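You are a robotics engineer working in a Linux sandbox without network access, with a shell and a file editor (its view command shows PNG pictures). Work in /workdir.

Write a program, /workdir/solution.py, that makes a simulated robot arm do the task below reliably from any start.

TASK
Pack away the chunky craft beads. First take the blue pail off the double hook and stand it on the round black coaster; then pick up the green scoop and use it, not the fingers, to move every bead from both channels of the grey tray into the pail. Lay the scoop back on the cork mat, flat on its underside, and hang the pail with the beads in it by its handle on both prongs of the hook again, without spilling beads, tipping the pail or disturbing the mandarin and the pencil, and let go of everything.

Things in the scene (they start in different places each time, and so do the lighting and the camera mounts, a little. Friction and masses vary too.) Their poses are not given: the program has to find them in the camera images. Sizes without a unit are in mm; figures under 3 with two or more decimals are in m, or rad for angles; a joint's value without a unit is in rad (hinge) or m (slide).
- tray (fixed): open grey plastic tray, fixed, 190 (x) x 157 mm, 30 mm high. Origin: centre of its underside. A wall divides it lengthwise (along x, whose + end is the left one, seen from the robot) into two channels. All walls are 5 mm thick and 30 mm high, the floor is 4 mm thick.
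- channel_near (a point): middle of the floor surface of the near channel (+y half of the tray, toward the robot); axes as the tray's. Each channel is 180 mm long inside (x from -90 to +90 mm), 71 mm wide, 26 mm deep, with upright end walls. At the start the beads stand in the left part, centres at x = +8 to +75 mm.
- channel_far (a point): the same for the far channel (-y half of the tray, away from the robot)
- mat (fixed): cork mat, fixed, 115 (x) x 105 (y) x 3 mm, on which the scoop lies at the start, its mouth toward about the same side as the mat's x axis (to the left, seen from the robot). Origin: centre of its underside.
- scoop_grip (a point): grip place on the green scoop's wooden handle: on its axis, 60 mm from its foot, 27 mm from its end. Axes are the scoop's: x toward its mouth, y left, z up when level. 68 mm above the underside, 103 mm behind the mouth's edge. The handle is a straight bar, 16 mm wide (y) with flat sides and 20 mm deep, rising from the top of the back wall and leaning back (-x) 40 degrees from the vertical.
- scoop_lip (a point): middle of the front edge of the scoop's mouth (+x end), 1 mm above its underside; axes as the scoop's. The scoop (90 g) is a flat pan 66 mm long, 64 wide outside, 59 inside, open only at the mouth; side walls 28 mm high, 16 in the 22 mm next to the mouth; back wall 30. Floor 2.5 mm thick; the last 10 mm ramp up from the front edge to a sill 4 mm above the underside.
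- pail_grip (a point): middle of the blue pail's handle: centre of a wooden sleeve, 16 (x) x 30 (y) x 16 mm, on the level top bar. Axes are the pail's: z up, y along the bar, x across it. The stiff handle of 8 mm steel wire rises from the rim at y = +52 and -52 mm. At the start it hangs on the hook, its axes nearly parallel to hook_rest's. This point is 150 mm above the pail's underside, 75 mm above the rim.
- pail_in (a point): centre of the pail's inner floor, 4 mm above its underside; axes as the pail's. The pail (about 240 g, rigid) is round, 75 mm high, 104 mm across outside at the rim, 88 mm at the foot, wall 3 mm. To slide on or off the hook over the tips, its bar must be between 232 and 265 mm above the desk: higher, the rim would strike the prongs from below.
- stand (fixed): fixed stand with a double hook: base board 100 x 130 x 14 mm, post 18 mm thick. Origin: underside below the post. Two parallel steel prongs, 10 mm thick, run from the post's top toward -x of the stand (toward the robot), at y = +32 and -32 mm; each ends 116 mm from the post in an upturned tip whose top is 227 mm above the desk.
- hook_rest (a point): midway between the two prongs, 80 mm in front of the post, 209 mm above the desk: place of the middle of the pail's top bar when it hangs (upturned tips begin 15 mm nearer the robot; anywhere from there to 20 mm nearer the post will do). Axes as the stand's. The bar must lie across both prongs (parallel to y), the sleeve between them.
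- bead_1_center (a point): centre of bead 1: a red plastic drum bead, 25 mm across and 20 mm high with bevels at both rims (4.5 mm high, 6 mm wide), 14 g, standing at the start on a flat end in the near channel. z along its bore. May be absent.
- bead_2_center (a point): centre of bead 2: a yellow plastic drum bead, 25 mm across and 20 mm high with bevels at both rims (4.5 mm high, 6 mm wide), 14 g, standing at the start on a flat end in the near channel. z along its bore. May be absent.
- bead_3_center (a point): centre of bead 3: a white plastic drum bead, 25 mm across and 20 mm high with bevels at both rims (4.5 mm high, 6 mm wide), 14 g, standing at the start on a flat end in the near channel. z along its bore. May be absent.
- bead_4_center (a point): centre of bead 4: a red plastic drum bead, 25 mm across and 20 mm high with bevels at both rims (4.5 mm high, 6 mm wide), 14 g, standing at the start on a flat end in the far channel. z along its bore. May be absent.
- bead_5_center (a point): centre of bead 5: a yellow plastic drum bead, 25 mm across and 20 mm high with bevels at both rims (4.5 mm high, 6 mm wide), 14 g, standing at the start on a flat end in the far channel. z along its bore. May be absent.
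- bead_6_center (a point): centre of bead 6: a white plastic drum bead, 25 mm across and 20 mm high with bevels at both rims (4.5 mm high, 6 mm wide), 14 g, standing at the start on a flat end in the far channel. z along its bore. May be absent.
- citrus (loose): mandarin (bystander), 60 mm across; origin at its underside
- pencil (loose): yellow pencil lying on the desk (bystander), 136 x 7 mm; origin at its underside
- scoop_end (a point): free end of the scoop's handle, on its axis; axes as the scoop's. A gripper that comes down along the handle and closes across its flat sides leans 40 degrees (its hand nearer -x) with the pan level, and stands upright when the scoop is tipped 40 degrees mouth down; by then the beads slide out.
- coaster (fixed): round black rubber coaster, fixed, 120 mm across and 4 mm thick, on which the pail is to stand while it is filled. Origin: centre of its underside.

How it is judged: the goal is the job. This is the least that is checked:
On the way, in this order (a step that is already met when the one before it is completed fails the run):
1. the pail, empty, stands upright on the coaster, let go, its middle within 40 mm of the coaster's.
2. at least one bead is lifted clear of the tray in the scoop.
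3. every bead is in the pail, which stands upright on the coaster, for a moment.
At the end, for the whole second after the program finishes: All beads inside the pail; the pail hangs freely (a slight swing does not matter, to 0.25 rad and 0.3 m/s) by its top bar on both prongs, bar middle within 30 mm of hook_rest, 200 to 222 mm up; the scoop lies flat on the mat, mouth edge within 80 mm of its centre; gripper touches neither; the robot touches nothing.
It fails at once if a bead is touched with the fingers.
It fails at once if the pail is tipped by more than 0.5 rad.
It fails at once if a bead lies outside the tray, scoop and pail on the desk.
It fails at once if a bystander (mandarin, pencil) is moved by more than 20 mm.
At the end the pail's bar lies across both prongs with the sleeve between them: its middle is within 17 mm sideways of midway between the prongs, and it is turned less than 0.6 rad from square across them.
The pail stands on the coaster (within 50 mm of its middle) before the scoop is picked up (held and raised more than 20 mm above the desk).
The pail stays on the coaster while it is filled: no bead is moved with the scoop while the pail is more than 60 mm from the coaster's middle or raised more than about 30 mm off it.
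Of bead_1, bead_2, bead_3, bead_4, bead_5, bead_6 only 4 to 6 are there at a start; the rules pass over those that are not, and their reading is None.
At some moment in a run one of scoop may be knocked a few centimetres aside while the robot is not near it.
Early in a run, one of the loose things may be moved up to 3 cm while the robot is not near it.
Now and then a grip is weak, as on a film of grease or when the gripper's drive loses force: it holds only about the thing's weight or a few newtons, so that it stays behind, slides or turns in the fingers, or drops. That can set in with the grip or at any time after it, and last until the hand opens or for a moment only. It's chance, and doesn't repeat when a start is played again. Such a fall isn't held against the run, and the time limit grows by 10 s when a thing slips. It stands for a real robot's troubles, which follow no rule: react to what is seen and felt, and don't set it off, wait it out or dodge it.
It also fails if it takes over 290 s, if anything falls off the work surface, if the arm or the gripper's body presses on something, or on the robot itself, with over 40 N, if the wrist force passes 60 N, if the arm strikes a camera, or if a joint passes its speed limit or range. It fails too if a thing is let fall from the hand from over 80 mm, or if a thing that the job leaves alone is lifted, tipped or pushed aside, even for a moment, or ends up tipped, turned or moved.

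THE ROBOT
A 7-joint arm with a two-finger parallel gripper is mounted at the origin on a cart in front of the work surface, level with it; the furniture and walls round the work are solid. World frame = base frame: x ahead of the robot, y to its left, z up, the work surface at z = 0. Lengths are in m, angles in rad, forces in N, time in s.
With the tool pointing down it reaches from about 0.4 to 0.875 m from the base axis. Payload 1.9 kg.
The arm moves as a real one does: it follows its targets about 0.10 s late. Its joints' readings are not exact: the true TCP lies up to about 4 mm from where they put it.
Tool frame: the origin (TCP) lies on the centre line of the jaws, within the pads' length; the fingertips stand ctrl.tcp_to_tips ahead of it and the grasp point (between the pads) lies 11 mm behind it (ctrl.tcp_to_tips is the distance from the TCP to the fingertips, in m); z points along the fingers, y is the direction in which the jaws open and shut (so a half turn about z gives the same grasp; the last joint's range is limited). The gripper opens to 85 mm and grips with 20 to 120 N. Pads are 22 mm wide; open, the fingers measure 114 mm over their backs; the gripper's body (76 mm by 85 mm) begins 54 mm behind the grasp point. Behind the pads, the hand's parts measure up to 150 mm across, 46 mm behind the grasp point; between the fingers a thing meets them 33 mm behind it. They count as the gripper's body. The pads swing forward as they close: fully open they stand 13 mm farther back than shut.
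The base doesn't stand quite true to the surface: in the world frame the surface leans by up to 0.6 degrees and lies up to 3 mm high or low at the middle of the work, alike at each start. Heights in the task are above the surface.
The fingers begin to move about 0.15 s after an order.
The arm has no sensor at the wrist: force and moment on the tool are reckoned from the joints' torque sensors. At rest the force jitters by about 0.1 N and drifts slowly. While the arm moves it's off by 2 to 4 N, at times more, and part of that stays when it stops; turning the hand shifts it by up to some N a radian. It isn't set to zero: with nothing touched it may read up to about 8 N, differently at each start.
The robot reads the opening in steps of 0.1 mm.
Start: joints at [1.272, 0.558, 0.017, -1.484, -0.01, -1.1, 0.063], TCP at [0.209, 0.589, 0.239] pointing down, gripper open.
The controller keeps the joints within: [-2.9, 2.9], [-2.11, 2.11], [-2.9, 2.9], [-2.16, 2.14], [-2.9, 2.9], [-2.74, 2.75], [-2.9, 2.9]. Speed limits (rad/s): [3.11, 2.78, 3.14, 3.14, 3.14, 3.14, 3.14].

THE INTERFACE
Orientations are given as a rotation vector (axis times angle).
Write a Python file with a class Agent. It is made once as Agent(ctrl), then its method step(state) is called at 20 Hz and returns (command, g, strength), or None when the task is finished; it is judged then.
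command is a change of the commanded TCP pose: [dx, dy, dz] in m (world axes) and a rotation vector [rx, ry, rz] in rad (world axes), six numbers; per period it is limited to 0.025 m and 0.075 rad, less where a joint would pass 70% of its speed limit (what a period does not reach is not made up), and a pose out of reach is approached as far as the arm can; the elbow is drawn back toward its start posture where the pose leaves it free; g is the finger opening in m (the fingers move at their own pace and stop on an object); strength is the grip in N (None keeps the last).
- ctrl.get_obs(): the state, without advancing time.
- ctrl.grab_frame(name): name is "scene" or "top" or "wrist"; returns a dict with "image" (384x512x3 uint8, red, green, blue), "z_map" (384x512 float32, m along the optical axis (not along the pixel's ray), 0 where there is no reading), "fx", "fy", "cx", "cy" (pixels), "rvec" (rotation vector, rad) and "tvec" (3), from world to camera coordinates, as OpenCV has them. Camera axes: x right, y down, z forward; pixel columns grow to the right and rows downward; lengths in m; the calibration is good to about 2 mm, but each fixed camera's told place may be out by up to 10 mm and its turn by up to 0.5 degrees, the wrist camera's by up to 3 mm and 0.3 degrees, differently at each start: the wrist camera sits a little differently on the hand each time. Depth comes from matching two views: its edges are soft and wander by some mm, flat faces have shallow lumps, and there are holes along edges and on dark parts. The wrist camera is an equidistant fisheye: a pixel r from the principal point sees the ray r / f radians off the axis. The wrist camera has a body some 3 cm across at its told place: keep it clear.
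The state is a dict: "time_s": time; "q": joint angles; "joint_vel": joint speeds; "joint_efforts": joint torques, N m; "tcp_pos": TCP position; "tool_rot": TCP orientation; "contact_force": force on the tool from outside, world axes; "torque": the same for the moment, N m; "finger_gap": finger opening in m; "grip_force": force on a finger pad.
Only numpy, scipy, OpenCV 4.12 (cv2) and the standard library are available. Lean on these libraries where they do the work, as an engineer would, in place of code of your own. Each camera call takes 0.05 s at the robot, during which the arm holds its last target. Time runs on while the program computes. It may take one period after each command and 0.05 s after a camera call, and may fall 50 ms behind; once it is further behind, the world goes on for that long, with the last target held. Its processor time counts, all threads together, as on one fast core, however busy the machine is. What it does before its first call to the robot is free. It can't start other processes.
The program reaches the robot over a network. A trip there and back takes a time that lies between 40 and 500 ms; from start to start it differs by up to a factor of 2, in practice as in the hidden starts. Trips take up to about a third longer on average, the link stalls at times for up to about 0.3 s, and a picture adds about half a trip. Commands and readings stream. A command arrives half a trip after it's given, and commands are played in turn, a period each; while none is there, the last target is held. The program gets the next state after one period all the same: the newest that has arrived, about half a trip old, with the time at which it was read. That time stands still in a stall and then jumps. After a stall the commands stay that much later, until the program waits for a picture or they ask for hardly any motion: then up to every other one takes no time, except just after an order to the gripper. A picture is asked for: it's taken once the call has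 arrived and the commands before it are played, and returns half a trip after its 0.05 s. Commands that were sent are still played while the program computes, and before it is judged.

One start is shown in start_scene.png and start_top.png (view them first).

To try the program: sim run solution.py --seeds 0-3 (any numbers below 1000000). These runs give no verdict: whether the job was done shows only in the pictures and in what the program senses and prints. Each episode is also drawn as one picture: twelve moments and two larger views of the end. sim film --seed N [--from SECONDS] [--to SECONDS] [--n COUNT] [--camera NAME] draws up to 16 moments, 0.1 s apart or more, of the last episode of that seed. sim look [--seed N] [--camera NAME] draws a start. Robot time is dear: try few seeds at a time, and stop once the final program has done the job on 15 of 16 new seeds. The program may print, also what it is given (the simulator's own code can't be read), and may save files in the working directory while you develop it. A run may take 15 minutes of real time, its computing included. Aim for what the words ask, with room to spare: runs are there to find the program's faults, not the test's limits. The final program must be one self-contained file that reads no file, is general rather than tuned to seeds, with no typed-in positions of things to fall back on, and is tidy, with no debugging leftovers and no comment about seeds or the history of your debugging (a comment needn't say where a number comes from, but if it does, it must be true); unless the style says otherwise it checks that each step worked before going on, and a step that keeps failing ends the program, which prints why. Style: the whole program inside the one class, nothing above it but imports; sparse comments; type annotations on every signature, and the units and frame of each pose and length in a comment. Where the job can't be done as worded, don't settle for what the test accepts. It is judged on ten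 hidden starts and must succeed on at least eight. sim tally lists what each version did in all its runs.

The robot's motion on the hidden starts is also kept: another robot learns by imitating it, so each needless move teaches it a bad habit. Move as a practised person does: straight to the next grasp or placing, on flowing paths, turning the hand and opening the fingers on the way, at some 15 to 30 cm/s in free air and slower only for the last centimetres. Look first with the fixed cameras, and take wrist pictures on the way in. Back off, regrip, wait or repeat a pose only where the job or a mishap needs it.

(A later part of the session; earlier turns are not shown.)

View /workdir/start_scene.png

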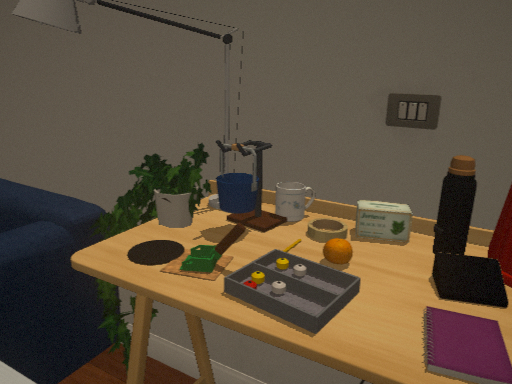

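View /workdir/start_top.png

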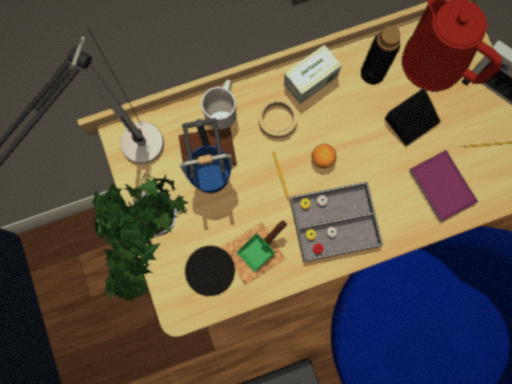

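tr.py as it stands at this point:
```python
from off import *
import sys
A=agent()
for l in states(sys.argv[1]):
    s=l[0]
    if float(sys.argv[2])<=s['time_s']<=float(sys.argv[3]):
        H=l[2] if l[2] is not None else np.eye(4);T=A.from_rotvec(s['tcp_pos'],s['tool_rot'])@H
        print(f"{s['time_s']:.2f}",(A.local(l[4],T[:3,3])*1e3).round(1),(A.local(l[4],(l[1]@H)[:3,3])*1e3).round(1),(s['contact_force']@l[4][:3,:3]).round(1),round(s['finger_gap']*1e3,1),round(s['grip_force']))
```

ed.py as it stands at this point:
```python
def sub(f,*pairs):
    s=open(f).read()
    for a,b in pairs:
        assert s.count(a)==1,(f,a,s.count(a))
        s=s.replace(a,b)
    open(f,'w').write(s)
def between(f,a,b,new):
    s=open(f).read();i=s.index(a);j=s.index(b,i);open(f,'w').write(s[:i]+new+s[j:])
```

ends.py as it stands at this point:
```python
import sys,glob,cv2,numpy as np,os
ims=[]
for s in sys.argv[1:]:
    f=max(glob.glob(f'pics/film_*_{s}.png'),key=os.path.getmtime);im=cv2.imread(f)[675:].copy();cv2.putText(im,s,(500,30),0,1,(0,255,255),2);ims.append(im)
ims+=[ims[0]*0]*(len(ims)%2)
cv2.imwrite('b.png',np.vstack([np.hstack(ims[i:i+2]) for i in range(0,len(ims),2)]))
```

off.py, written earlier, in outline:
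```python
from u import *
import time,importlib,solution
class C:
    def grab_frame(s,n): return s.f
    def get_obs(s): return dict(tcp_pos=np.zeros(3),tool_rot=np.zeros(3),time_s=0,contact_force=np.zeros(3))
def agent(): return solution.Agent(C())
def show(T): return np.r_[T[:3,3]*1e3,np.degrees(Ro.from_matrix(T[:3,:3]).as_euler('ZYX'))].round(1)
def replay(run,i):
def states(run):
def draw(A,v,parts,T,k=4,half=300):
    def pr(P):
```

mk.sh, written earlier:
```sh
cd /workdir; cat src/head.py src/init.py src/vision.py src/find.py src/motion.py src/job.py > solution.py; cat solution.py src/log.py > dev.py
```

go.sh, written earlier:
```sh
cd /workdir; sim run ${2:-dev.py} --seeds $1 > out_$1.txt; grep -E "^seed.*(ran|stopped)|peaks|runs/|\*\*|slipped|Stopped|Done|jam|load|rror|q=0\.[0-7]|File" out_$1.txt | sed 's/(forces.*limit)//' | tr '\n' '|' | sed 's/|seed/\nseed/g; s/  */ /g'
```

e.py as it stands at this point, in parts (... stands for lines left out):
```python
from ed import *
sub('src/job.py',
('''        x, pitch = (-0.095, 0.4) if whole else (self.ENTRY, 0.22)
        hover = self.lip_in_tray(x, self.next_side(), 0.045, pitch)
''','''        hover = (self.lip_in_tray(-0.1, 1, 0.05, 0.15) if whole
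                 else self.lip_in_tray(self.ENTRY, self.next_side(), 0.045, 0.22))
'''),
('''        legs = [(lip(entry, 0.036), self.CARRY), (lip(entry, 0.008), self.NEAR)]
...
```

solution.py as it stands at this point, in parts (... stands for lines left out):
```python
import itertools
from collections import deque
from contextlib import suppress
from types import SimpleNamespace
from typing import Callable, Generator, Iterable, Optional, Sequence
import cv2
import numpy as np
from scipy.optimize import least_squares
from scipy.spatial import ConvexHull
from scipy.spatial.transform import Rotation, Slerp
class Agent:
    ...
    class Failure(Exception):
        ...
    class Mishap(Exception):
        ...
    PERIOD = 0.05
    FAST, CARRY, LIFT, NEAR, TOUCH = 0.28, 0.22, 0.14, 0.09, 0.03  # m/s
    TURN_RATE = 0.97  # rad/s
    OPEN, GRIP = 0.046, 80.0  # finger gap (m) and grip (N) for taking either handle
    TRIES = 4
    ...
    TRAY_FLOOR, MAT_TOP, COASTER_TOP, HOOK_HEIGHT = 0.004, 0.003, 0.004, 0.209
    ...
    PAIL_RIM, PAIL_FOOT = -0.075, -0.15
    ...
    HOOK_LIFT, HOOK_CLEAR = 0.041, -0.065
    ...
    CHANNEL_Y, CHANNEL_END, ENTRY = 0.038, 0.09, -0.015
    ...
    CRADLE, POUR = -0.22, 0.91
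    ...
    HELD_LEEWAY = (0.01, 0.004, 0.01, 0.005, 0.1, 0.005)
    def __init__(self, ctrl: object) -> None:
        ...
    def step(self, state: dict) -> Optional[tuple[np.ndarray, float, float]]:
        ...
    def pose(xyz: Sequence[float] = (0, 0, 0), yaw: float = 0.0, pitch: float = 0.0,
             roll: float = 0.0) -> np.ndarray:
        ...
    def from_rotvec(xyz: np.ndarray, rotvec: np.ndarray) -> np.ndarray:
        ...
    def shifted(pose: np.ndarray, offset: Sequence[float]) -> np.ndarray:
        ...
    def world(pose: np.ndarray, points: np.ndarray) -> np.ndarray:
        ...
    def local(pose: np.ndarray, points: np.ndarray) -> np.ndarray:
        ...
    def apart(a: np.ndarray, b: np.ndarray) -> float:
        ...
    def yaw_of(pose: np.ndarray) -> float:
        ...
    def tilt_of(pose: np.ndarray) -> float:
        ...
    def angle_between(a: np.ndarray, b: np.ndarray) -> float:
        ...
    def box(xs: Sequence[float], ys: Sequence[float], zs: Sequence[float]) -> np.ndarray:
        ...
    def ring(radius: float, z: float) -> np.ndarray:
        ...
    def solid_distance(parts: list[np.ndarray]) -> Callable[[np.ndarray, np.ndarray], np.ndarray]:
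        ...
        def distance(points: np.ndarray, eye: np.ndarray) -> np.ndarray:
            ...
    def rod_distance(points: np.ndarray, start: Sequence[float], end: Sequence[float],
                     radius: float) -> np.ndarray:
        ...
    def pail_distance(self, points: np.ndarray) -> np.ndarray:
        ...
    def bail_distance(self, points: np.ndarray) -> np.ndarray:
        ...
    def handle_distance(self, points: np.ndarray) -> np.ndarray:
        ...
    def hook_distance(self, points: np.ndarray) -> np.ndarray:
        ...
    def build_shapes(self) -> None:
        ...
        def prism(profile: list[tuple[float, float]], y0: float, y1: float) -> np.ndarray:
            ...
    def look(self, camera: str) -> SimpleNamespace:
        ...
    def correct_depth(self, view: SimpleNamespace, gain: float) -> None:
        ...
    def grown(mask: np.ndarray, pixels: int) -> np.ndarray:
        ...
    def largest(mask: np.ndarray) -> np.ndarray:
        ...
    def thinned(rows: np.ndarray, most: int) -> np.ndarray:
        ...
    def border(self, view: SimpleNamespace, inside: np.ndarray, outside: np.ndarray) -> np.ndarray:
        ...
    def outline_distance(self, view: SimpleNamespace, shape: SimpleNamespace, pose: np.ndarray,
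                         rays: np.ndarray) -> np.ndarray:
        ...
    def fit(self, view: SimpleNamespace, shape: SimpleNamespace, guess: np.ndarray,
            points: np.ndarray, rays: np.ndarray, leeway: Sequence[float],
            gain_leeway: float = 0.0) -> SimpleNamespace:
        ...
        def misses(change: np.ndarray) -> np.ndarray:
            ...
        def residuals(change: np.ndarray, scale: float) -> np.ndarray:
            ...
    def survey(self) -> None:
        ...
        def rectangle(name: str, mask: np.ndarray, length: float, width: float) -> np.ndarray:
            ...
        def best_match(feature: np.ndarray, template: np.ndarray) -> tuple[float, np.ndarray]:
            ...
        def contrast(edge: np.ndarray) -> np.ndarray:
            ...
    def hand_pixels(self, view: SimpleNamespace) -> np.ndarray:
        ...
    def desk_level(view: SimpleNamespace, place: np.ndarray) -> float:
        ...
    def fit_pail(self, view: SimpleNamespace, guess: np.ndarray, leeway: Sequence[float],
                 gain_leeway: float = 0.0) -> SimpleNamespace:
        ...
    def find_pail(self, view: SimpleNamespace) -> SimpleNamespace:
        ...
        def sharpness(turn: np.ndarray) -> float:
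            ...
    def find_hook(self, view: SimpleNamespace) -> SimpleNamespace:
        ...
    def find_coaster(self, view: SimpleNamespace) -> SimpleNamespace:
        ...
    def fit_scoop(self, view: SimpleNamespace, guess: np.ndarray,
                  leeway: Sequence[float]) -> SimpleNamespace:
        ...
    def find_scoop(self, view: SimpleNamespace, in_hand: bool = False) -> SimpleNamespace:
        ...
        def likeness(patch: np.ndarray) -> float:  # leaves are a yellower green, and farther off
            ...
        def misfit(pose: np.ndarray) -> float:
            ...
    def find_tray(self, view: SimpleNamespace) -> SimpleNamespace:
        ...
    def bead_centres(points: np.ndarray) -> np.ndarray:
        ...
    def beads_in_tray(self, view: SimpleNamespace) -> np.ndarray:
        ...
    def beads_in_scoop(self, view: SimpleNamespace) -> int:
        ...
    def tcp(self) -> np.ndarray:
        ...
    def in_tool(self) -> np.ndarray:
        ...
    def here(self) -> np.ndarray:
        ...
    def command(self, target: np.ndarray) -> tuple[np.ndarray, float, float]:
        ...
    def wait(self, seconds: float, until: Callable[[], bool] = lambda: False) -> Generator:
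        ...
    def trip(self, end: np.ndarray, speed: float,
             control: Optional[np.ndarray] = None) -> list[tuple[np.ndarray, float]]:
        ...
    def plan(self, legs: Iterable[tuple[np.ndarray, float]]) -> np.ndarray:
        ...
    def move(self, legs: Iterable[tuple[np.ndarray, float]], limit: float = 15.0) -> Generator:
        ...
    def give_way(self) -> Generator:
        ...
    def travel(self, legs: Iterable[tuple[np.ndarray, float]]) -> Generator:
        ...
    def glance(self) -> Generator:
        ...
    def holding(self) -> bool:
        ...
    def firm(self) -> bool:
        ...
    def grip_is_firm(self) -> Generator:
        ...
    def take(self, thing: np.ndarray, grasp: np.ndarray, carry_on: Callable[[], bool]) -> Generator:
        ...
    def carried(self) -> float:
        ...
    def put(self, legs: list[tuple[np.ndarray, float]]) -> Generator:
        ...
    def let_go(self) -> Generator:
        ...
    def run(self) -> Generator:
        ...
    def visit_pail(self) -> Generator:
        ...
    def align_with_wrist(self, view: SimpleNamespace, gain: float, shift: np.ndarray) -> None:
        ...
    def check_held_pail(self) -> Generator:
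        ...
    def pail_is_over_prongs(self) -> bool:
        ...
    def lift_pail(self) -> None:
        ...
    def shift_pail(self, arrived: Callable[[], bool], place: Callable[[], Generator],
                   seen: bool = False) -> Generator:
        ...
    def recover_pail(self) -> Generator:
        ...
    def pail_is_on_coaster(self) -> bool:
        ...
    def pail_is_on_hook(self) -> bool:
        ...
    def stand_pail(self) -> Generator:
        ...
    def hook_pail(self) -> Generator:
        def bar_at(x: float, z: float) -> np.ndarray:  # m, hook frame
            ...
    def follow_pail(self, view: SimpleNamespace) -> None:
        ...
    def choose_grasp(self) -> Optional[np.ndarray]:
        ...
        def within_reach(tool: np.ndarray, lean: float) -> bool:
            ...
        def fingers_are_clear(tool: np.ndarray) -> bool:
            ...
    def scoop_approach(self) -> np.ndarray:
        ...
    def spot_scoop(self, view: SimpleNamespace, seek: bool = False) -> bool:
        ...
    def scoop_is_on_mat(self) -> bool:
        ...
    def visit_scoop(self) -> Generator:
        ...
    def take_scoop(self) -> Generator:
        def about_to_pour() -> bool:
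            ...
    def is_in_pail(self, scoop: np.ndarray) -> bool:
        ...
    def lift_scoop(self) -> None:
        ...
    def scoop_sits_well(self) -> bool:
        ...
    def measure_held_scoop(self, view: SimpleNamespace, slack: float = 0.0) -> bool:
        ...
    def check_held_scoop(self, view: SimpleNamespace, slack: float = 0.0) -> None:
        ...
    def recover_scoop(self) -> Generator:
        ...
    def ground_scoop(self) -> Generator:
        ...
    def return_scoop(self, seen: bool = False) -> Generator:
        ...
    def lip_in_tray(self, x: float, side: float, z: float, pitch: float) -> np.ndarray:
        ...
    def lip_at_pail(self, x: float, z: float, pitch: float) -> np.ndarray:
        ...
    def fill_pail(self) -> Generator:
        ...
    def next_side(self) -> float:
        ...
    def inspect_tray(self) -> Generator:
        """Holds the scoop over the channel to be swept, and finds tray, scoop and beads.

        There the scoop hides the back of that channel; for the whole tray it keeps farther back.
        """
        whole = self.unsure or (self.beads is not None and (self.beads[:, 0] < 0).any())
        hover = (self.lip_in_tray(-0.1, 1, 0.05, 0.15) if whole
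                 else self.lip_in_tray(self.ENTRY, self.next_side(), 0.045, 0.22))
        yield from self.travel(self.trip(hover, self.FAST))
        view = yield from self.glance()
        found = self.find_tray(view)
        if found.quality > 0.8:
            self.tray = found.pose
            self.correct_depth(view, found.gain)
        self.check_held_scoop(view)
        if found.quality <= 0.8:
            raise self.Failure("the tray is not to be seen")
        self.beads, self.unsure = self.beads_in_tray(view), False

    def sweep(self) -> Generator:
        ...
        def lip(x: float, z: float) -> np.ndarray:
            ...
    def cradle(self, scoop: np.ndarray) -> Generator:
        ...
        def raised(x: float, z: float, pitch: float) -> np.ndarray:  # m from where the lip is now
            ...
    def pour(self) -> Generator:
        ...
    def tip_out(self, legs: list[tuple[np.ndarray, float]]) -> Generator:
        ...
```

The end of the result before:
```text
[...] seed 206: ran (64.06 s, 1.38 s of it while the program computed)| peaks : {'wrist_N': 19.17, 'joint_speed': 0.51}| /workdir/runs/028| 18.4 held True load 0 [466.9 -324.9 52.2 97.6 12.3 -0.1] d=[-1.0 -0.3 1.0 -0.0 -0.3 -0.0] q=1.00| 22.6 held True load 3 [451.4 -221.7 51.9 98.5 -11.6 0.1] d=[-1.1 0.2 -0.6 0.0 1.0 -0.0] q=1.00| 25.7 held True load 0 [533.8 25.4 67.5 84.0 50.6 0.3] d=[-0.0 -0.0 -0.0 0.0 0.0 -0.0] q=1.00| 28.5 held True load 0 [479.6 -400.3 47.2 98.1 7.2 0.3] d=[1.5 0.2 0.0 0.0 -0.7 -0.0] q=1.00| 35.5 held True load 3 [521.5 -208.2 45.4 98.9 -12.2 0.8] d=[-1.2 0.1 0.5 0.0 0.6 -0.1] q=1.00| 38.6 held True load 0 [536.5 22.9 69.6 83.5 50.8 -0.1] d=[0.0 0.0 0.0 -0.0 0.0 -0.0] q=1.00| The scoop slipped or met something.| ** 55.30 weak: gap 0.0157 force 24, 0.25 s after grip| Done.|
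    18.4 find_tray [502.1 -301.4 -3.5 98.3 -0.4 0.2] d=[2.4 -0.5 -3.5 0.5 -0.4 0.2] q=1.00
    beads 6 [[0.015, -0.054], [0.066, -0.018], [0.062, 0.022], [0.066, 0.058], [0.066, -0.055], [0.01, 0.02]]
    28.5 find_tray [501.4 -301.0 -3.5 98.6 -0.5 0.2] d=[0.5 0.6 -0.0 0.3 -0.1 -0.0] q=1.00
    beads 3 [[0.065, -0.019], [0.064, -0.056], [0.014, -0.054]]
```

```bash
cd /workdir && python3 tr.py 028 29.8 35.3 | awk 'NR%2'; grep -v held out_206.txt | tail -14
```

```text
29.82 [-86.6 -16.2  56.7] [-72.9 -35.5  49.2] [-1.9 -2.1  1.3] 14.9 91
29.92 [-84.  -23.   56.4] [-72.1 -37.7  49. ] [-1.2 -5.2 -0.7] 14.9 91
30.02 [-80.7 -31.1  55.8] [-72. -38.  49.] [-1.3 -2.9  0.3] 14.9 91
30.10 [-78.  -36.5  56.3] [-72.  -38.   48.3] [ 1.5 -2.5 -0.3] 14.9 91
30.23 [-73.9 -43.8  58.1] [-72.  -38.   44.9] [-0.3 -2.1 -0.8] 14.9 91
30.32 [-72.  -45.7  56.7] [-72. -38.  39.] [-0.9 -2.3  0.4] 14.9 91
30.43 [-72.4 -43.8  54.4] [-72.  -38.   33.3] [-0.4 -2.2  1.7] 14.9 91
30.50 [-73.1 -41.6  52.6] [-72.  -38.   28.2] [ 0.5 -2.9  2.5] 14.9 91
30.61 [-73.8 -39.5  47.9] [-72.  -38.   23.2] [-0.4 -2.7  2. ] 14.9 91
30.72 [-73.2 -38.5  40.4] [-72.  -38.   18.3] [-0.7 -2.   1.2] 14.9 91
30.82 [-72.4 -38.   33.5] [-71.4 -38.   13.5] [-0.2 -2.8  1.2] 14.9 91
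30.90 [-72. -38.  29.] [-69.3 -38.    9.5] [ 0.6 -2.   1.5] 14.9 91
31.02 [-72.  -38.2  23.1] [-65.5 -38.    7.2] [ 0.2 -2.8  1.7] 14.9 91
31.12 [-72.  -37.9  18.8] [-60.6 -38.    6.5] [ 0.7 -4.1  3. ] 14.9 91
31.21 [-71.  -35.1  14.1] [-55.3 -38.    6.5] [-0.1 -3.4  3.3] 14.9 91
31.32 [-64.7 -33.5   4.6] [-49.7 -38.    6.5] [ 0.8 -7.8  2.3] 14.9 91
31.42 [-62.3 -33.8   3. ] [-43.8 -38.    6.5] [-2.1 -4.   9.5] 14.9 93
31.52 [-57.4 -33.8   4. ] [-37.8 -38.    6.5] [ 0.8 -5.5  1.1] 14.9 91
31.62 [-53.1 -34.    6.1] [-31.8 -38.    6.5] [-2.  -6.6  0.5] 14.9 91
31.72 [-49.  -34.    5.9] [-25.9 -38.    6.5] [-1.2 -6.   2.5] 14.9 91
31.82 [-42.3 -34.    4.8] [-20.2 -38.    6.5] [-1.8 -6.7  3.5] 14.9 91
31.90 [-37.3 -34.    4.5] [-14.9 -38.    6.5] [-1.  -6.7  2.7] 14.9 91
32.02 [-29.8 -34.1   4.3] [ -9.4 -38.    6.5] [-0.1 -5.5  1.8] 14.9 91
32.12 [-23.5 -34.2   4.5] [ -3.7 -38.    6.5] [-0.8 -6.5  3.1] 14.9 91
32.22 [-17.6 -34.3   4.7] [  2.3 -38.    6.5] [ 1.  -7.   2.8] 14.9 91
32.33 [-11.7 -34.4   4.1] [  9.1 -38.    6.2] [ 0.1 -6.4  1.9] 14.9 91
32.42 [ -6.5 -34.4   3.2] [ 16.5 -38.    5.8] [-5.7 -6.9 14.4] 14.9 93
32.52 [ -1.  -34.5   3. ] [ 23.9 -38.    5.3] [-6.8 -6.4 18.7] 15.0 94
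32.61 [  4.3 -34.6   3.4] [ 31.  -38.    4.8] [-5.1 -6.6 13.3] 14.9 93
32.69 [ 10.1 -34.7   3.7] [ 37.9 -38.    4.4] [-4.8 -4.9  9.7] 14.9 93
32.79 [ 17.7 -34.8   3.4] [ 44.3 -38.    4.1] [-4.5 -6.  15.1] 14.9 93
32.92 [ 24.3 -35.7   3.1] [ 49.9 -38.    4. ] [-5.  -2.  14.9] 14.9 93
33.02 [ 31.2 -35.1   2.2] [ 55. -38.   4.] [-5.5 -5.2 13.1] 14.9 93
33.12 [ 37.9 -35.1   1.9] [ 59.9 -38.    4. ] [-6. -4. 18.] 14.9 94
33.21 [ 43.3 -35.4   2.2] [ 64.3 -38.    4. ] [-4.3 -2.7 13.5] 14.9 93
33.32 [ 49.7 -35.7   2.2] [ 67.9 -38.    4. ] [-3.9 -2.7 13.7] 14.9 93
33.42 [ 55.2 -35.6   2.2] [ 71. -38.   4.] [-3.5 -3.  13.7] 14.9 93
33.52 [ 60.  -35.6   2.2] [ 74. -38.   4.] [-3.2 -4.3 13.4] 14.9 93
33.61 [ 63.6 -35.6   2.2] [ 77. -38.   4.] [-3.8 -5.6 12.7] 14.9 93
33.73 [ 67.7 -35.6   2.3] [ 80. -38.   4.] [-3.8 -5.4 12.8] 14.9 93
33.80 [ 70.  -35.7   2.2] [ 83. -38.   4.] [-5.2 -5.7 15.5] 14.9 93
33.91 [ 73.  -35.7   2.2] [ 85.8 -38.    4. ] [-6.2 -5.5 16.3] 14.9 93
34.02 [ 76.4 -35.7   2.3] [ 87.7 -38.    4. ] [-5.5 -5.2 14.7] 14.9 94
34.12 [ 79.6 -35.7   2.3] [ 88.4 -38.    4. ] [-4.3 -5.  15.7] 14.9 94
34.23 [ 82.7 -35.8   2.3] [ 88.5 -38.    4. ] [-5.7 -3.9 16.1] 14.9 94
34.33 [ 85.3 -35.8   2.3] [ 88.5 -38.    4.3] [-6.2 -3.4 14.5] 14.9 94
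34.42 [ 87.1 -35.8   2.4] [ 88.4 -38.    6.3] [-6.3 -4.3 13.7] 14.9 94
34.52 [ 87.7 -35.8   2.4] [ 88. -38.  11.] [-6.1 -4.  13.4] 14.9 94
34.59 [ 87.8 -35.8   2.3] [ 87.3 -38.   18.1] [-5.8 -3.7 13.9] 14.9 93
34.70 [ 88.1 -35.8   2.5] [ 86.5 -37.9  27.8] [-5.9 -3.4 12. ] 14.9 93
34.80 [ 89.7 -35.2   4.8] [ 85.8 -37.9  40.1] [-1.2 -8.7 -2.9] 14.9 91
34.92 [ 89.9 -35.4  12.1] [ 85.2 -37.9  50.8] [ 0.4 -7.6 -1.4] 14.9 91
35.02 [ 90.  -35.4  16.6] [ 85.  -37.9  56. ] [ 0.8 -8.  -0.5] 14.9 91
35.08 [ 90.2 -35.4  19.3] [ 84.9 -37.8  56.9] [-0.8 -8.8 -1.7] 14.9 91
    28.5 find_tray [501.4 -301.0 -3.5 98.6 -0.5 0.2] d=[0.5 0.6 -0.0 0.3 -0.1 -0.0] q=1.00
    beads 3 [[0.065, -0.019], [0.064, -0.056], [0.014, -0.054]]
    43.9 find_pail [536.6 29.8 151.9 -91.0 0.8 0.5] d=[1.0 -2.4 0.7 5.3 0.8 0.5] q=1.00
    43.9 find_scoop [485.4 -61.5 0.7 97.4 -0.4 0.4] d=[-4.8 0.3 -3.2 0.5 -0.4 0.4] q=0.97
    51.5 find_pail [710.3 -94.3 202.6 -2.8 0.9 0.7] d=[-1.3 0.8 -2.1 -0.3 0.9 0.7] q=0.83
    51.5 find_scoop [533.0 -64.8 -0.5 111.6 -2.0 3.8] d=[-9.4 -46.8 -0.8 14.3 -1.5 3.6] q=0.95
    53.4 find_scoop [534.0 -60.0 1.1 111.7 -1.5 3.7] d=[4.2 -2.6 1.6 -0.0 0.5 -0.1] q=1.00
    The scoop slipped or met something.
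    ** 55.30 weak: gap 0.0157 force 24, 0.25 s after grip
    57.5 find_scoop [533.5 -60.4 1.1 111.5 -1.6 3.9] d=[-1.1 1.4 -1.9 -0.3 -1.6 3.9] q=1.00
    62.6 find_scoop [485.2 -57.1 1.5 96.8 -0.3 0.1] d=[-0.4 -0.0 -2.3 -0.1 -0.3 0.1] q=1.00
    Done.
seed 206 drawn, picture: /workdir/pics/film_70_206.png
1 run
```

```bash
cd /workdir && cat > e.py <<'EOF'
from ed import *
between('src/job.py','''        hover = (self.lip_in_tray(-0.1''','''        self.beads, self.unsure = self.beads_in_tray''',
'''        for attempt in range(self.TRIES):
            hover = (self.lip_in_tray(-0.1, 1, 0.05 + 0.01 * attempt, 0.15) if whole or attempt
                     else self.lip_in_tray(self.ENTRY, self.next_side(), 0.045, 0.22))
            yield from self.travel(self.trip(hover, self.FAST))
            view = yield from self.glance()
            found = self.find_tray(view)
            if found.quality > 0.92:
                break
        else:
            raise self.Failure("the tray is not to be seen")
        self.tray = found.pose
        self.correct_depth(view, found.gain)
        self.check_held_scoop(view)
''')
EOF
python3 e.py; sh mk.sh; awk 'length>100' solution.py; sh go.sh 300-303 solution.py; python3 ends.py 300 301 302 303
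```

View /workdir/b.png

```text
seed 300: ran (56.65 s, 1.15 s of it while the program computed)| peaks : {'wrist_N': 16.38, 'joint_speed': 0.52}| The scoop slipped or met something.| The pail slipped or met something.| Done.
seed 301: ran (52.02 s, 1.46 s of it while the program computed)| peaks : {'wrist_N': 16.51, 'joint_speed': 0.57}| The scoop slipped or met something.| Done.
seed 302: ran (50.42 s, 1.08 s of it while the program computed)| peaks : {'wrist_N': 11.7, 'joint_speed': 0.51}| Done.
seed 303: ran (56.38 s, 1.29 s of it while the program computed)| peaks : {'wrist_N': 15.58, 'joint_speed': 0.61}| The scoop slipped or met something.| Done.|
```

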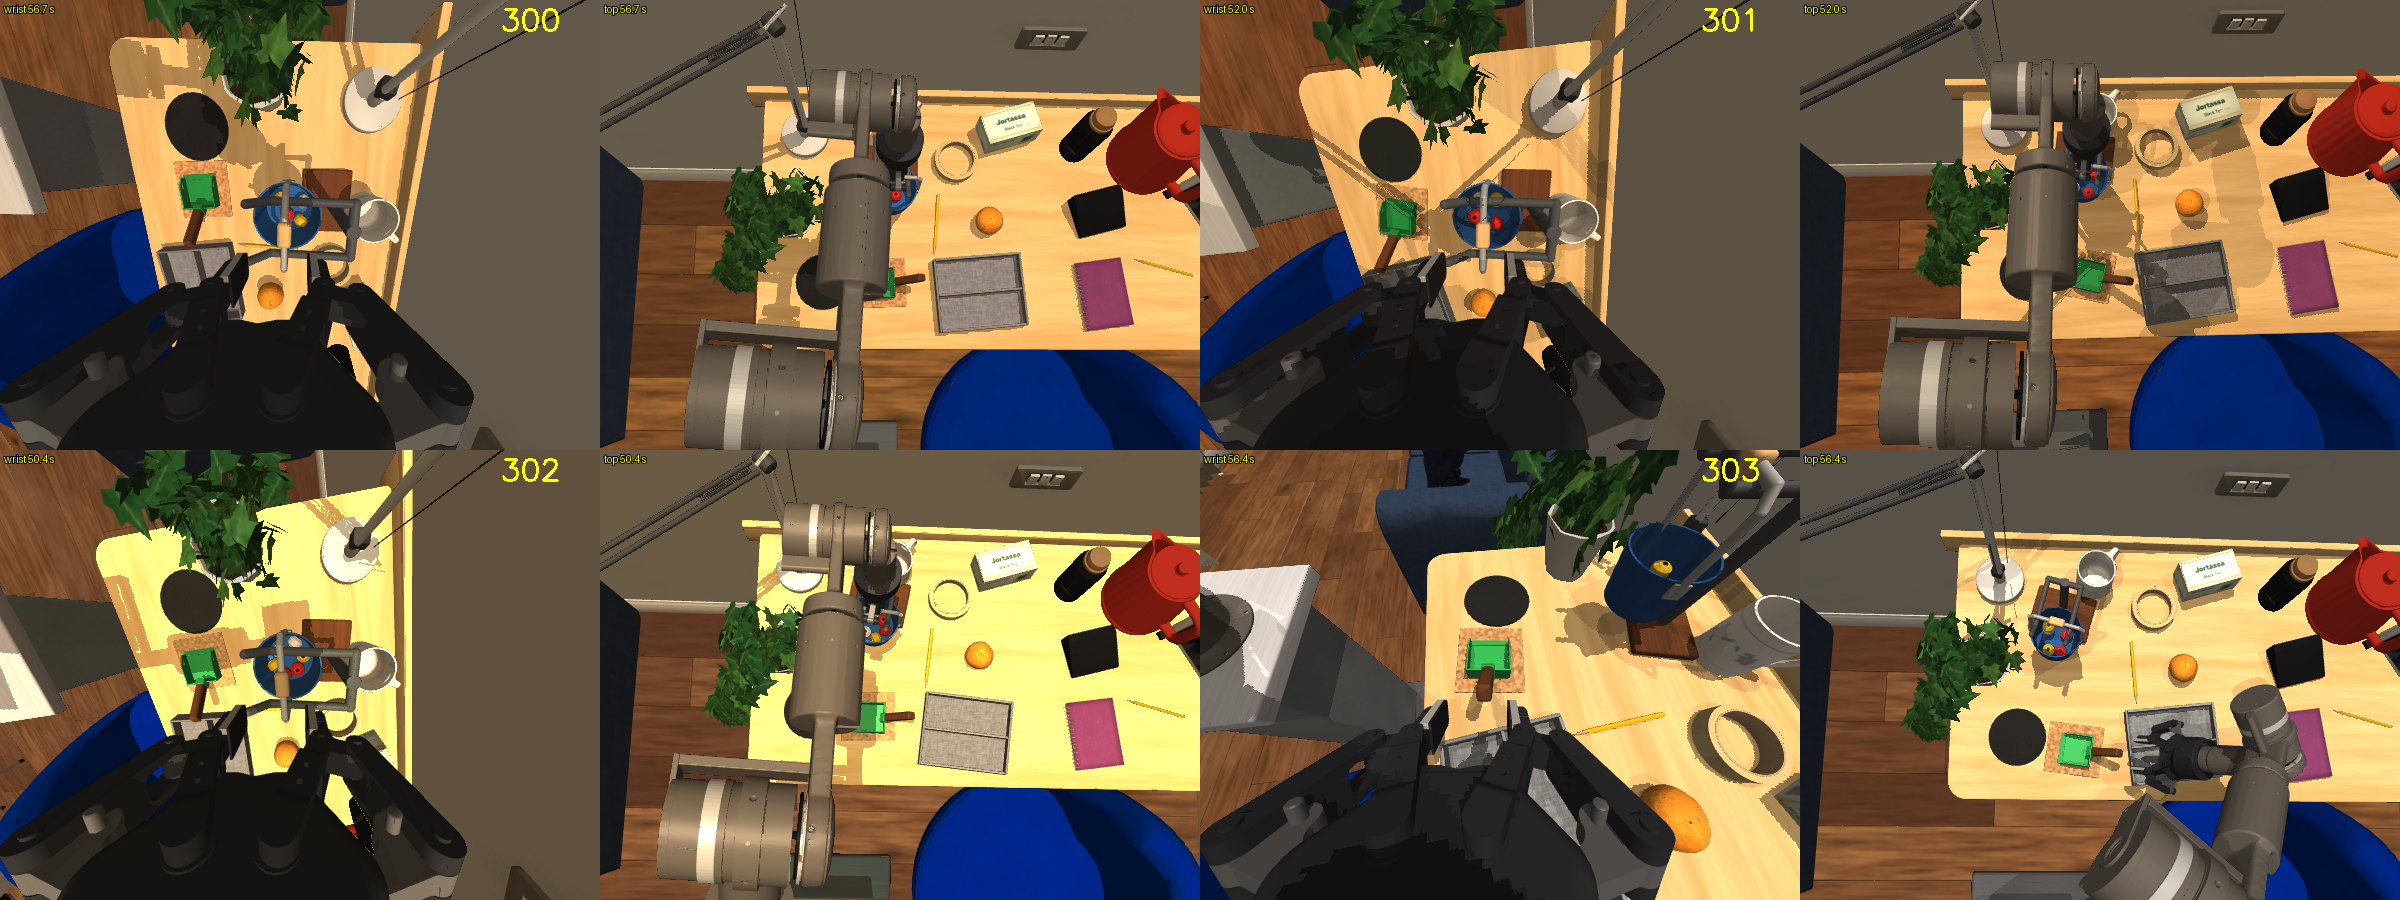

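```bash
cd /workdir && cat out_300-303.txt; sim film --seed 301 --from 13 --to 42 --n 16 --camera scene; sim film --seed 300 --from 13 --to 44 --n 16 --camera scene;  sim film --seed 303 --from 13 --to 56 --n 16 --camera scene; python3 -c "
import cv2,glob,os,numpy as np
f=sorted(glob.glob('pics/part_*'),key=os.path.getmtime)[-3:];print(f);cv2.imwrite('b.png',np.hstack([cv2.imread(x) for x in f[:2]]))"
```

View /workdir/b.png

```text
seed 300: ran (56.65 s, 1.15 s of it while the program computed)
  peaks (forces smoothed over 0.04 s; joint_speed as a share of its limit): {'wrist_N': 16.38, 'joint_speed': 0.52}
  printed:
    The scoop slipped or met something.
    The pail slipped or met something.
    Done.
seed 301: ran (52.02 s, 1.46 s of it while the program computed)
  peaks (forces smoothed over 0.04 s; joint_speed as a share of its limit): {'wrist_N': 16.51, 'joint_speed': 0.57}
  printed:
    The scoop slipped or met something.
    Done.
seed 302: ran (50.42 s, 1.08 s of it while the program computed)
  peaks (forces smoothed over 0.04 s; joint_speed as a share of its limit): {'wrist_N': 11.7, 'joint_speed': 0.51}
  printed:
    Done.
seed 303: ran (56.38 s, 1.29 s of it while the program computed)
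  peaks (forces smoothed over 0.04 s; joint_speed as a share of its limit): {'wrist_N': 15.58, 'joint_speed': 0.61}
  printed:
    The scoop slipped or met something.
    Done.
seed 300 drawn, picture: /workdir/pics/film_74_300.png
seed 301 drawn, picture: /workdir/pics/film_74_301.png
seed 302 drawn, picture: /workdir/pics/film_74_302.png
seed 303 drawn, picture: /workdir/pics/film_74_303.png
4 run
picture: /workdir/pics/part_8_301.png
picture: /workdir/pics/part_9_300.png
picture: /workdir/pics/part_10_303.png
['pics/part_8_301.png', 'pics/part_9_300.png', 'pics/part_10_303.png']
```

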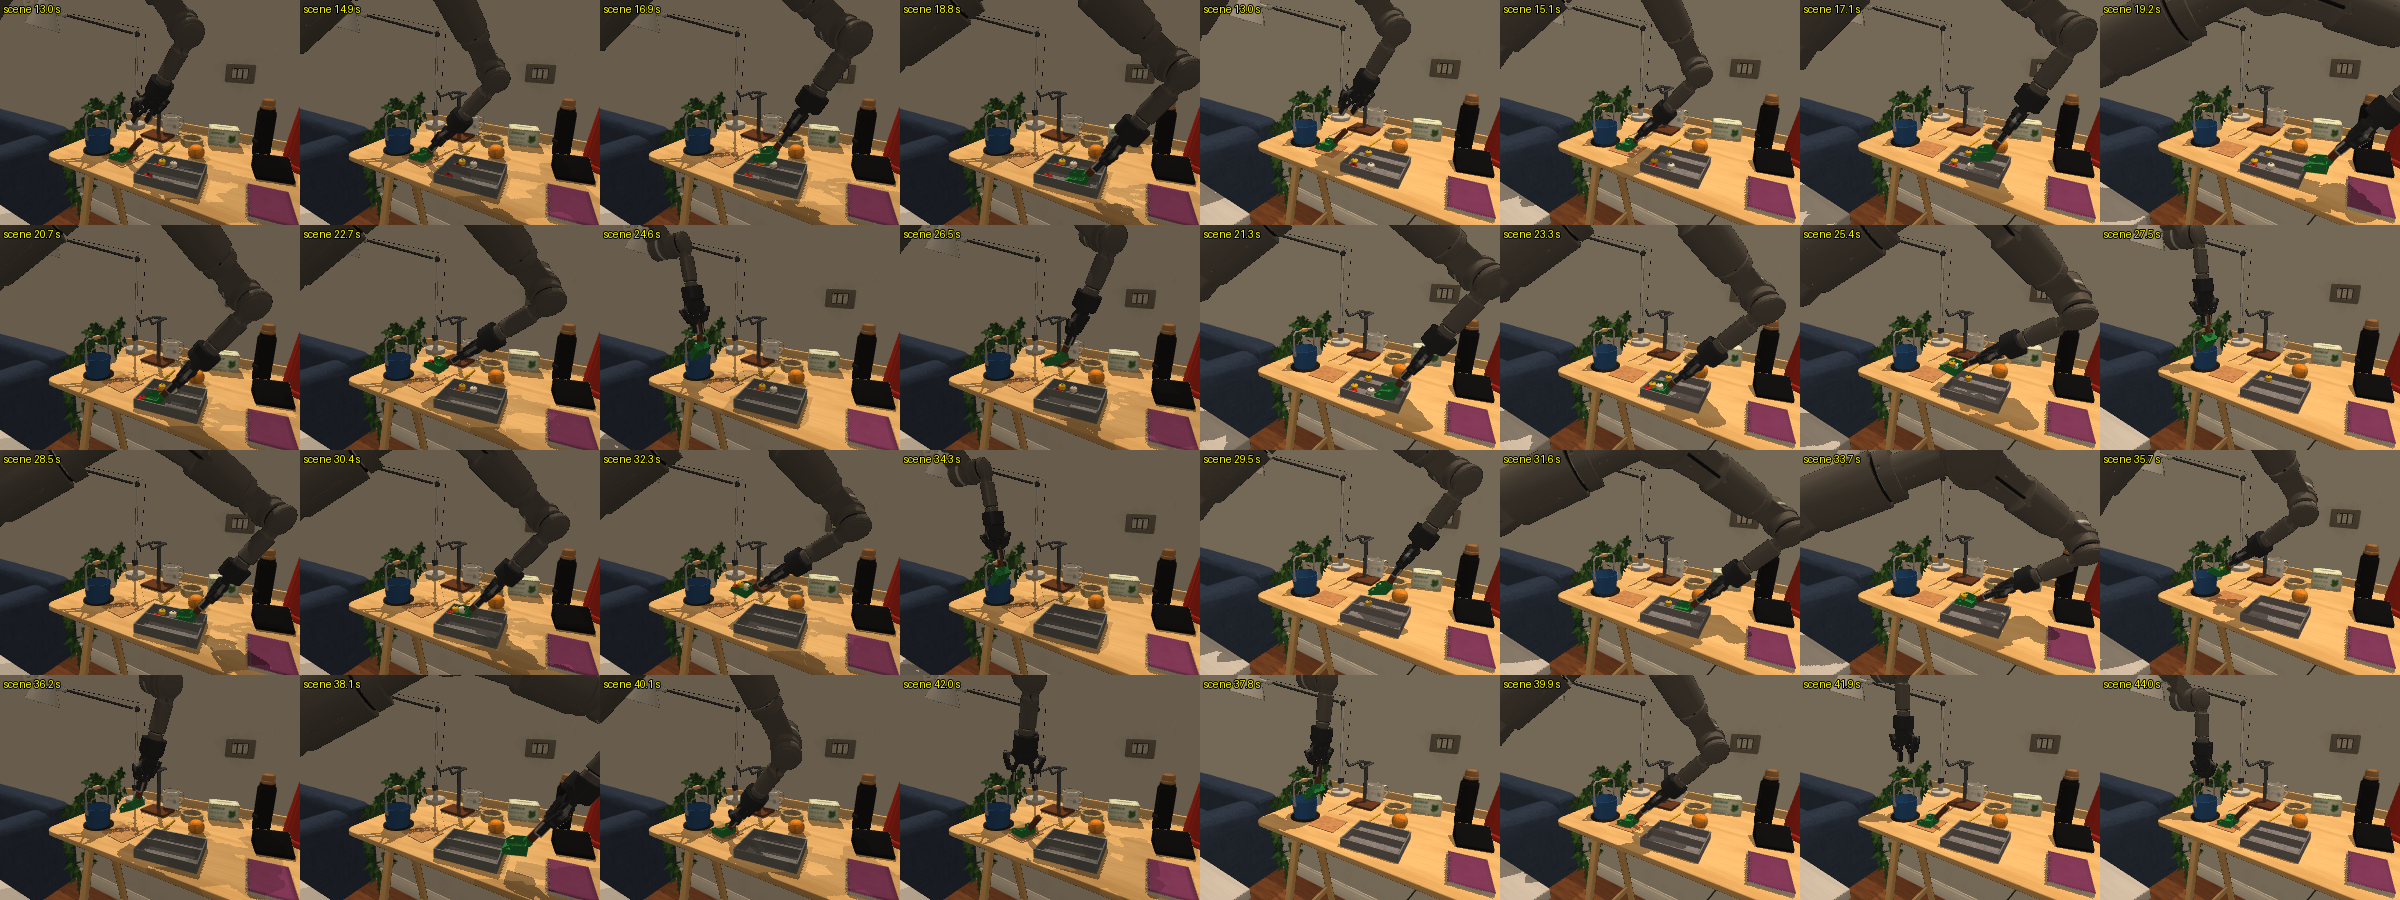

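```bash
cd /workdir && sh go.sh 301; echo; sh go.sh 303
```

```text
seed 301: ran (60.56 s, 1.96 s of it while the program computed)| peaks : {'wrist_N': 23.58, 'joint_speed': 0.58}| /workdir/runs/029| 17.5 held True load 0 [464.6 -336.5 54.7 97.5 11.8 -0.2] d=[-0.4 0.4 2.2 -0.0 -0.8 -0.0] q=1.00| 21.8 held True load 1 [448.2 -237.7 51.4 98.2 -10.7 0.2] d=[-1.7 0.1 -1.2 0.0 1.9 0.0] q=1.00| 24.9 find_scoop [521.9 13.4 67.1 85.5 53.2 -0.2] d=[2.1 0.7 -0.2 0.0 2.5 -0.0] q=0.72| 24.9 held False load 1 [522.5 12.2 68.9 85.4 50.6 -0.2] d=[0.0 0.0 0.0 -0.0 0.0 0.0] q=1.00| The scoop slipped or met something.| 25.3 held True load 0 [520.1 4.0 68.2 85.7 50.7 0.2] d=[0.7 0.6 1.3 0.1 -1.2 -0.1] q=1.00| 28.1 held True load 0 [474.0 -416.2 46.0 97.8 7.3 0.7] d=[1.3 -0.1 -0.3 0.0 -0.7 -0.0] q=1.00| 33.8 held True load 3 [517.4 -226.2 45.3 98.1 -12.1 0.7] d=[-0.7 0.0 0.2 0.0 0.8 -0.0] q=1.00| 36.8 find_scoop [524.1 10.0 71.4 85.1 51.0 -0.5] d=[-0.5 0.1 0.2 0.0 0.3 0.0] q=0.72| 36.8 held False load 3 [524.2 10.2 70.8 85.1 50.7 -0.5] d=[0.0 0.0 0.0 -0.0 0.0 0.0] q=1.00| The scoop slipped or met something.| 37.2 find_scoop [521.7 -0.6 72.0 85.0 62.7 -0.4] d=[-4.0 0.6 -0.2 -0.1 10.7 -0.1] q=0.64| 37.2 held False load 3 [522.5 2.0 69.0 85.3 51.9 -0.1] d=[0.0 0.0 0.0 -0.0 0.0 0.0] q=1.00| 45.1 held True load 0 [472.6 -416.6 52.1 97.7 7.3 0.5] d=[-0.7 1.0 0.3 -0.0 -0.6 -0.1] q=1.00| The scoop slipped or met something.| ** 46.87 weak: gap 0.0156 force 33, 4.09 s after grip| 47.3 held True load 0 [520.1 -113.7 23.0 79.8 4.9 -0.2] d=[-5.2 -0.4 -7.9 0.0 3.8 -0.0] q=1.00| Done.|
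seed 303: ran (45.82 s, 1.09 s of it while the program computed)| peaks : {'wrist_N': 16.26, 'joint_speed': 0.62}| /workdir/runs/030| 16.4 held True load 0 [466.8 -324.6 52.1 95.7 12.7 0.0] d=[-2.2 -1.0 -0.5 0.0 0.1 -0.0] q=1.00| 20.6 held True load 3 [456.8 -224.4 52.8 96.9 -11.9 0.0] d=[-0.9 -0.1 -0.4 0.1 0.7 -0.1] q=1.00| 23.5 held True load 0 [516.2 15.1 73.6 87.3 50.7 -0.8] d=[0.0 0.0 0.0 -0.0 0.0 -0.0] q=1.00| 25.7 held True load 0 [539.5 -310.5 43.1 96.6 10.9 1.1] d=[0.5 -0.4 0.5 -0.0 -0.6 0.0] q=1.00| 29.8 held True load 2 [532.7 -215.9 52.6 96.7 -11.9 0.2] d=[-1.0 0.1 -0.5 0.0 0.8 0.0] q=1.00| 32.7 held True load 0 [517.5 13.2 73.7 87.1 50.8 -0.8] d=[0.0 -0.0 0.0 -0.0 0.0 0.0] q=1.00| Done.|
```

```bash
cd /workdir && grep -v "held True" out_301.txt | tail -22; cat > t14.py <<'EOF'
from off import *
ims=[]
for r,i in (('029',7),('029',8),('029',11),('029',12)):
    A,v=replay(r,i);v.tcp=v.eye@A.tool_in_camera;T=v.tcp@A.held;f=A.fit_scoop(v,T,A.HELD_LEEWAY);print(f.quality,show(np.linalg.inv(T)@f.pose),A.beads_in_scoop(v))
    ims.append(draw(A,v,A.scoop_shape.parts,T,4));v.frame=dict(v.frame);im=v.frame['image'].copy();im[v.green]=(255,0,255);v.frame['image']=im;ims.append(draw(A,v,A.scoop_shape.parts,f.pose,4))
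sheet(ims,4,'b.png')
EOF
python3 t14.py
```

View /workdir/b.png

```text
    The scoop slipped or met something.
    25.3 find_scoop [520.1 4.0 68.2 85.7 50.7 0.2] d=[0.7 0.6 1.3 0.1 -1.2 -0.1] q=0.82
    28.1 find_tray [497.8 -316.2 -4.0 98.0 -0.5 0.4] d=[1.0 0.2 -0.2 -0.0 -0.0 0.1] q=1.00
    beads 3 [[0.01, -0.056], [0.053, -0.017], [0.052, -0.057]]
    33.8 find_scoop [517.4 -226.3 45.2 98.1 -11.9 0.7] d=[-0.8 0.0 0.1 0.0 0.9 -0.0] q=0.88
    36.8 find_scoop [524.1 10.0 71.4 85.1 51.0 -0.5] d=[-0.5 0.1 0.2 0.0 0.3 0.0] q=0.72
    36.8 held False load 3 [524.2 10.2 70.8 85.1 50.7 -0.5] d=[0.0 0.0 0.0 -0.0 0.0 0.0] q=1.00
    The scoop slipped or met something.
    37.2 find_scoop [521.7 -0.6 72.0 85.0 62.7 -0.4] d=[-4.0 0.6 -0.2 -0.1 10.7 -0.1] q=0.64
    37.2 held False load 3 [522.5 2.0 69.0 85.3 51.9 -0.1] d=[0.0 0.0 0.0 -0.0 0.0 0.0] q=1.00
    41.1 find_scoop [524.7 -89.5 -0.1 74.1 0.3 0.6] d=[-3.4 -2.0 -3.1 -2.0 0.3 0.6] q=0.94
    45.1 find_tray [497.8 -316.3 -4.0 98.0 -0.5 0.3] d=[-0.2 -0.0 -0.0 0.0 -0.0 -0.1] q=1.00
    beads 0 []
    The scoop slipped or met something.
    ** 46.87 weak: gap 0.0156 force 33, 4.09 s after grip
    51.7 find_pail [524.1 18.9 152.1 -95.4 -0.3 -1.0] d=[-1.9 0.7 1.1 -1.0 -0.3 -1.0] q=1.00
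    51.7 find_scoop [524.5 -79.0 1.0 76.0 -0.1 0.7] d=[-2.1 0.1 -2.1 -0.2 -0.1 0.7] q=0.97
    59.0 find_pail [703.8 -103.1 203.3 -9.4 -1.2 0.3] d=[-6.1 0.3 -0.9 -3.6 -1.2 0.3] q=0.87
    59.0 find_scoop [522.4 -81.6 0.6 77.3 -0.1 -0.8] d=[-3.1 1.5 -0.5 1.2 -0.1 -1.5] q=0.92
    Done.
seed 301 drawn, picture: /workdir/pics/film_75_301.png
1 run
0.772 [ 1.9  0.8 -0.   0.   2.1 -0.1] 0
0.818 [ 0.7  0.6  1.3  0.1 -1.1 -0.1] 0
0.762 [-0.5  0.2  0.2 -0.   0.3 -0. ] 0
0.792 [-0.1  0.4  0.8  0.  -0.3 -0. ] 0
```

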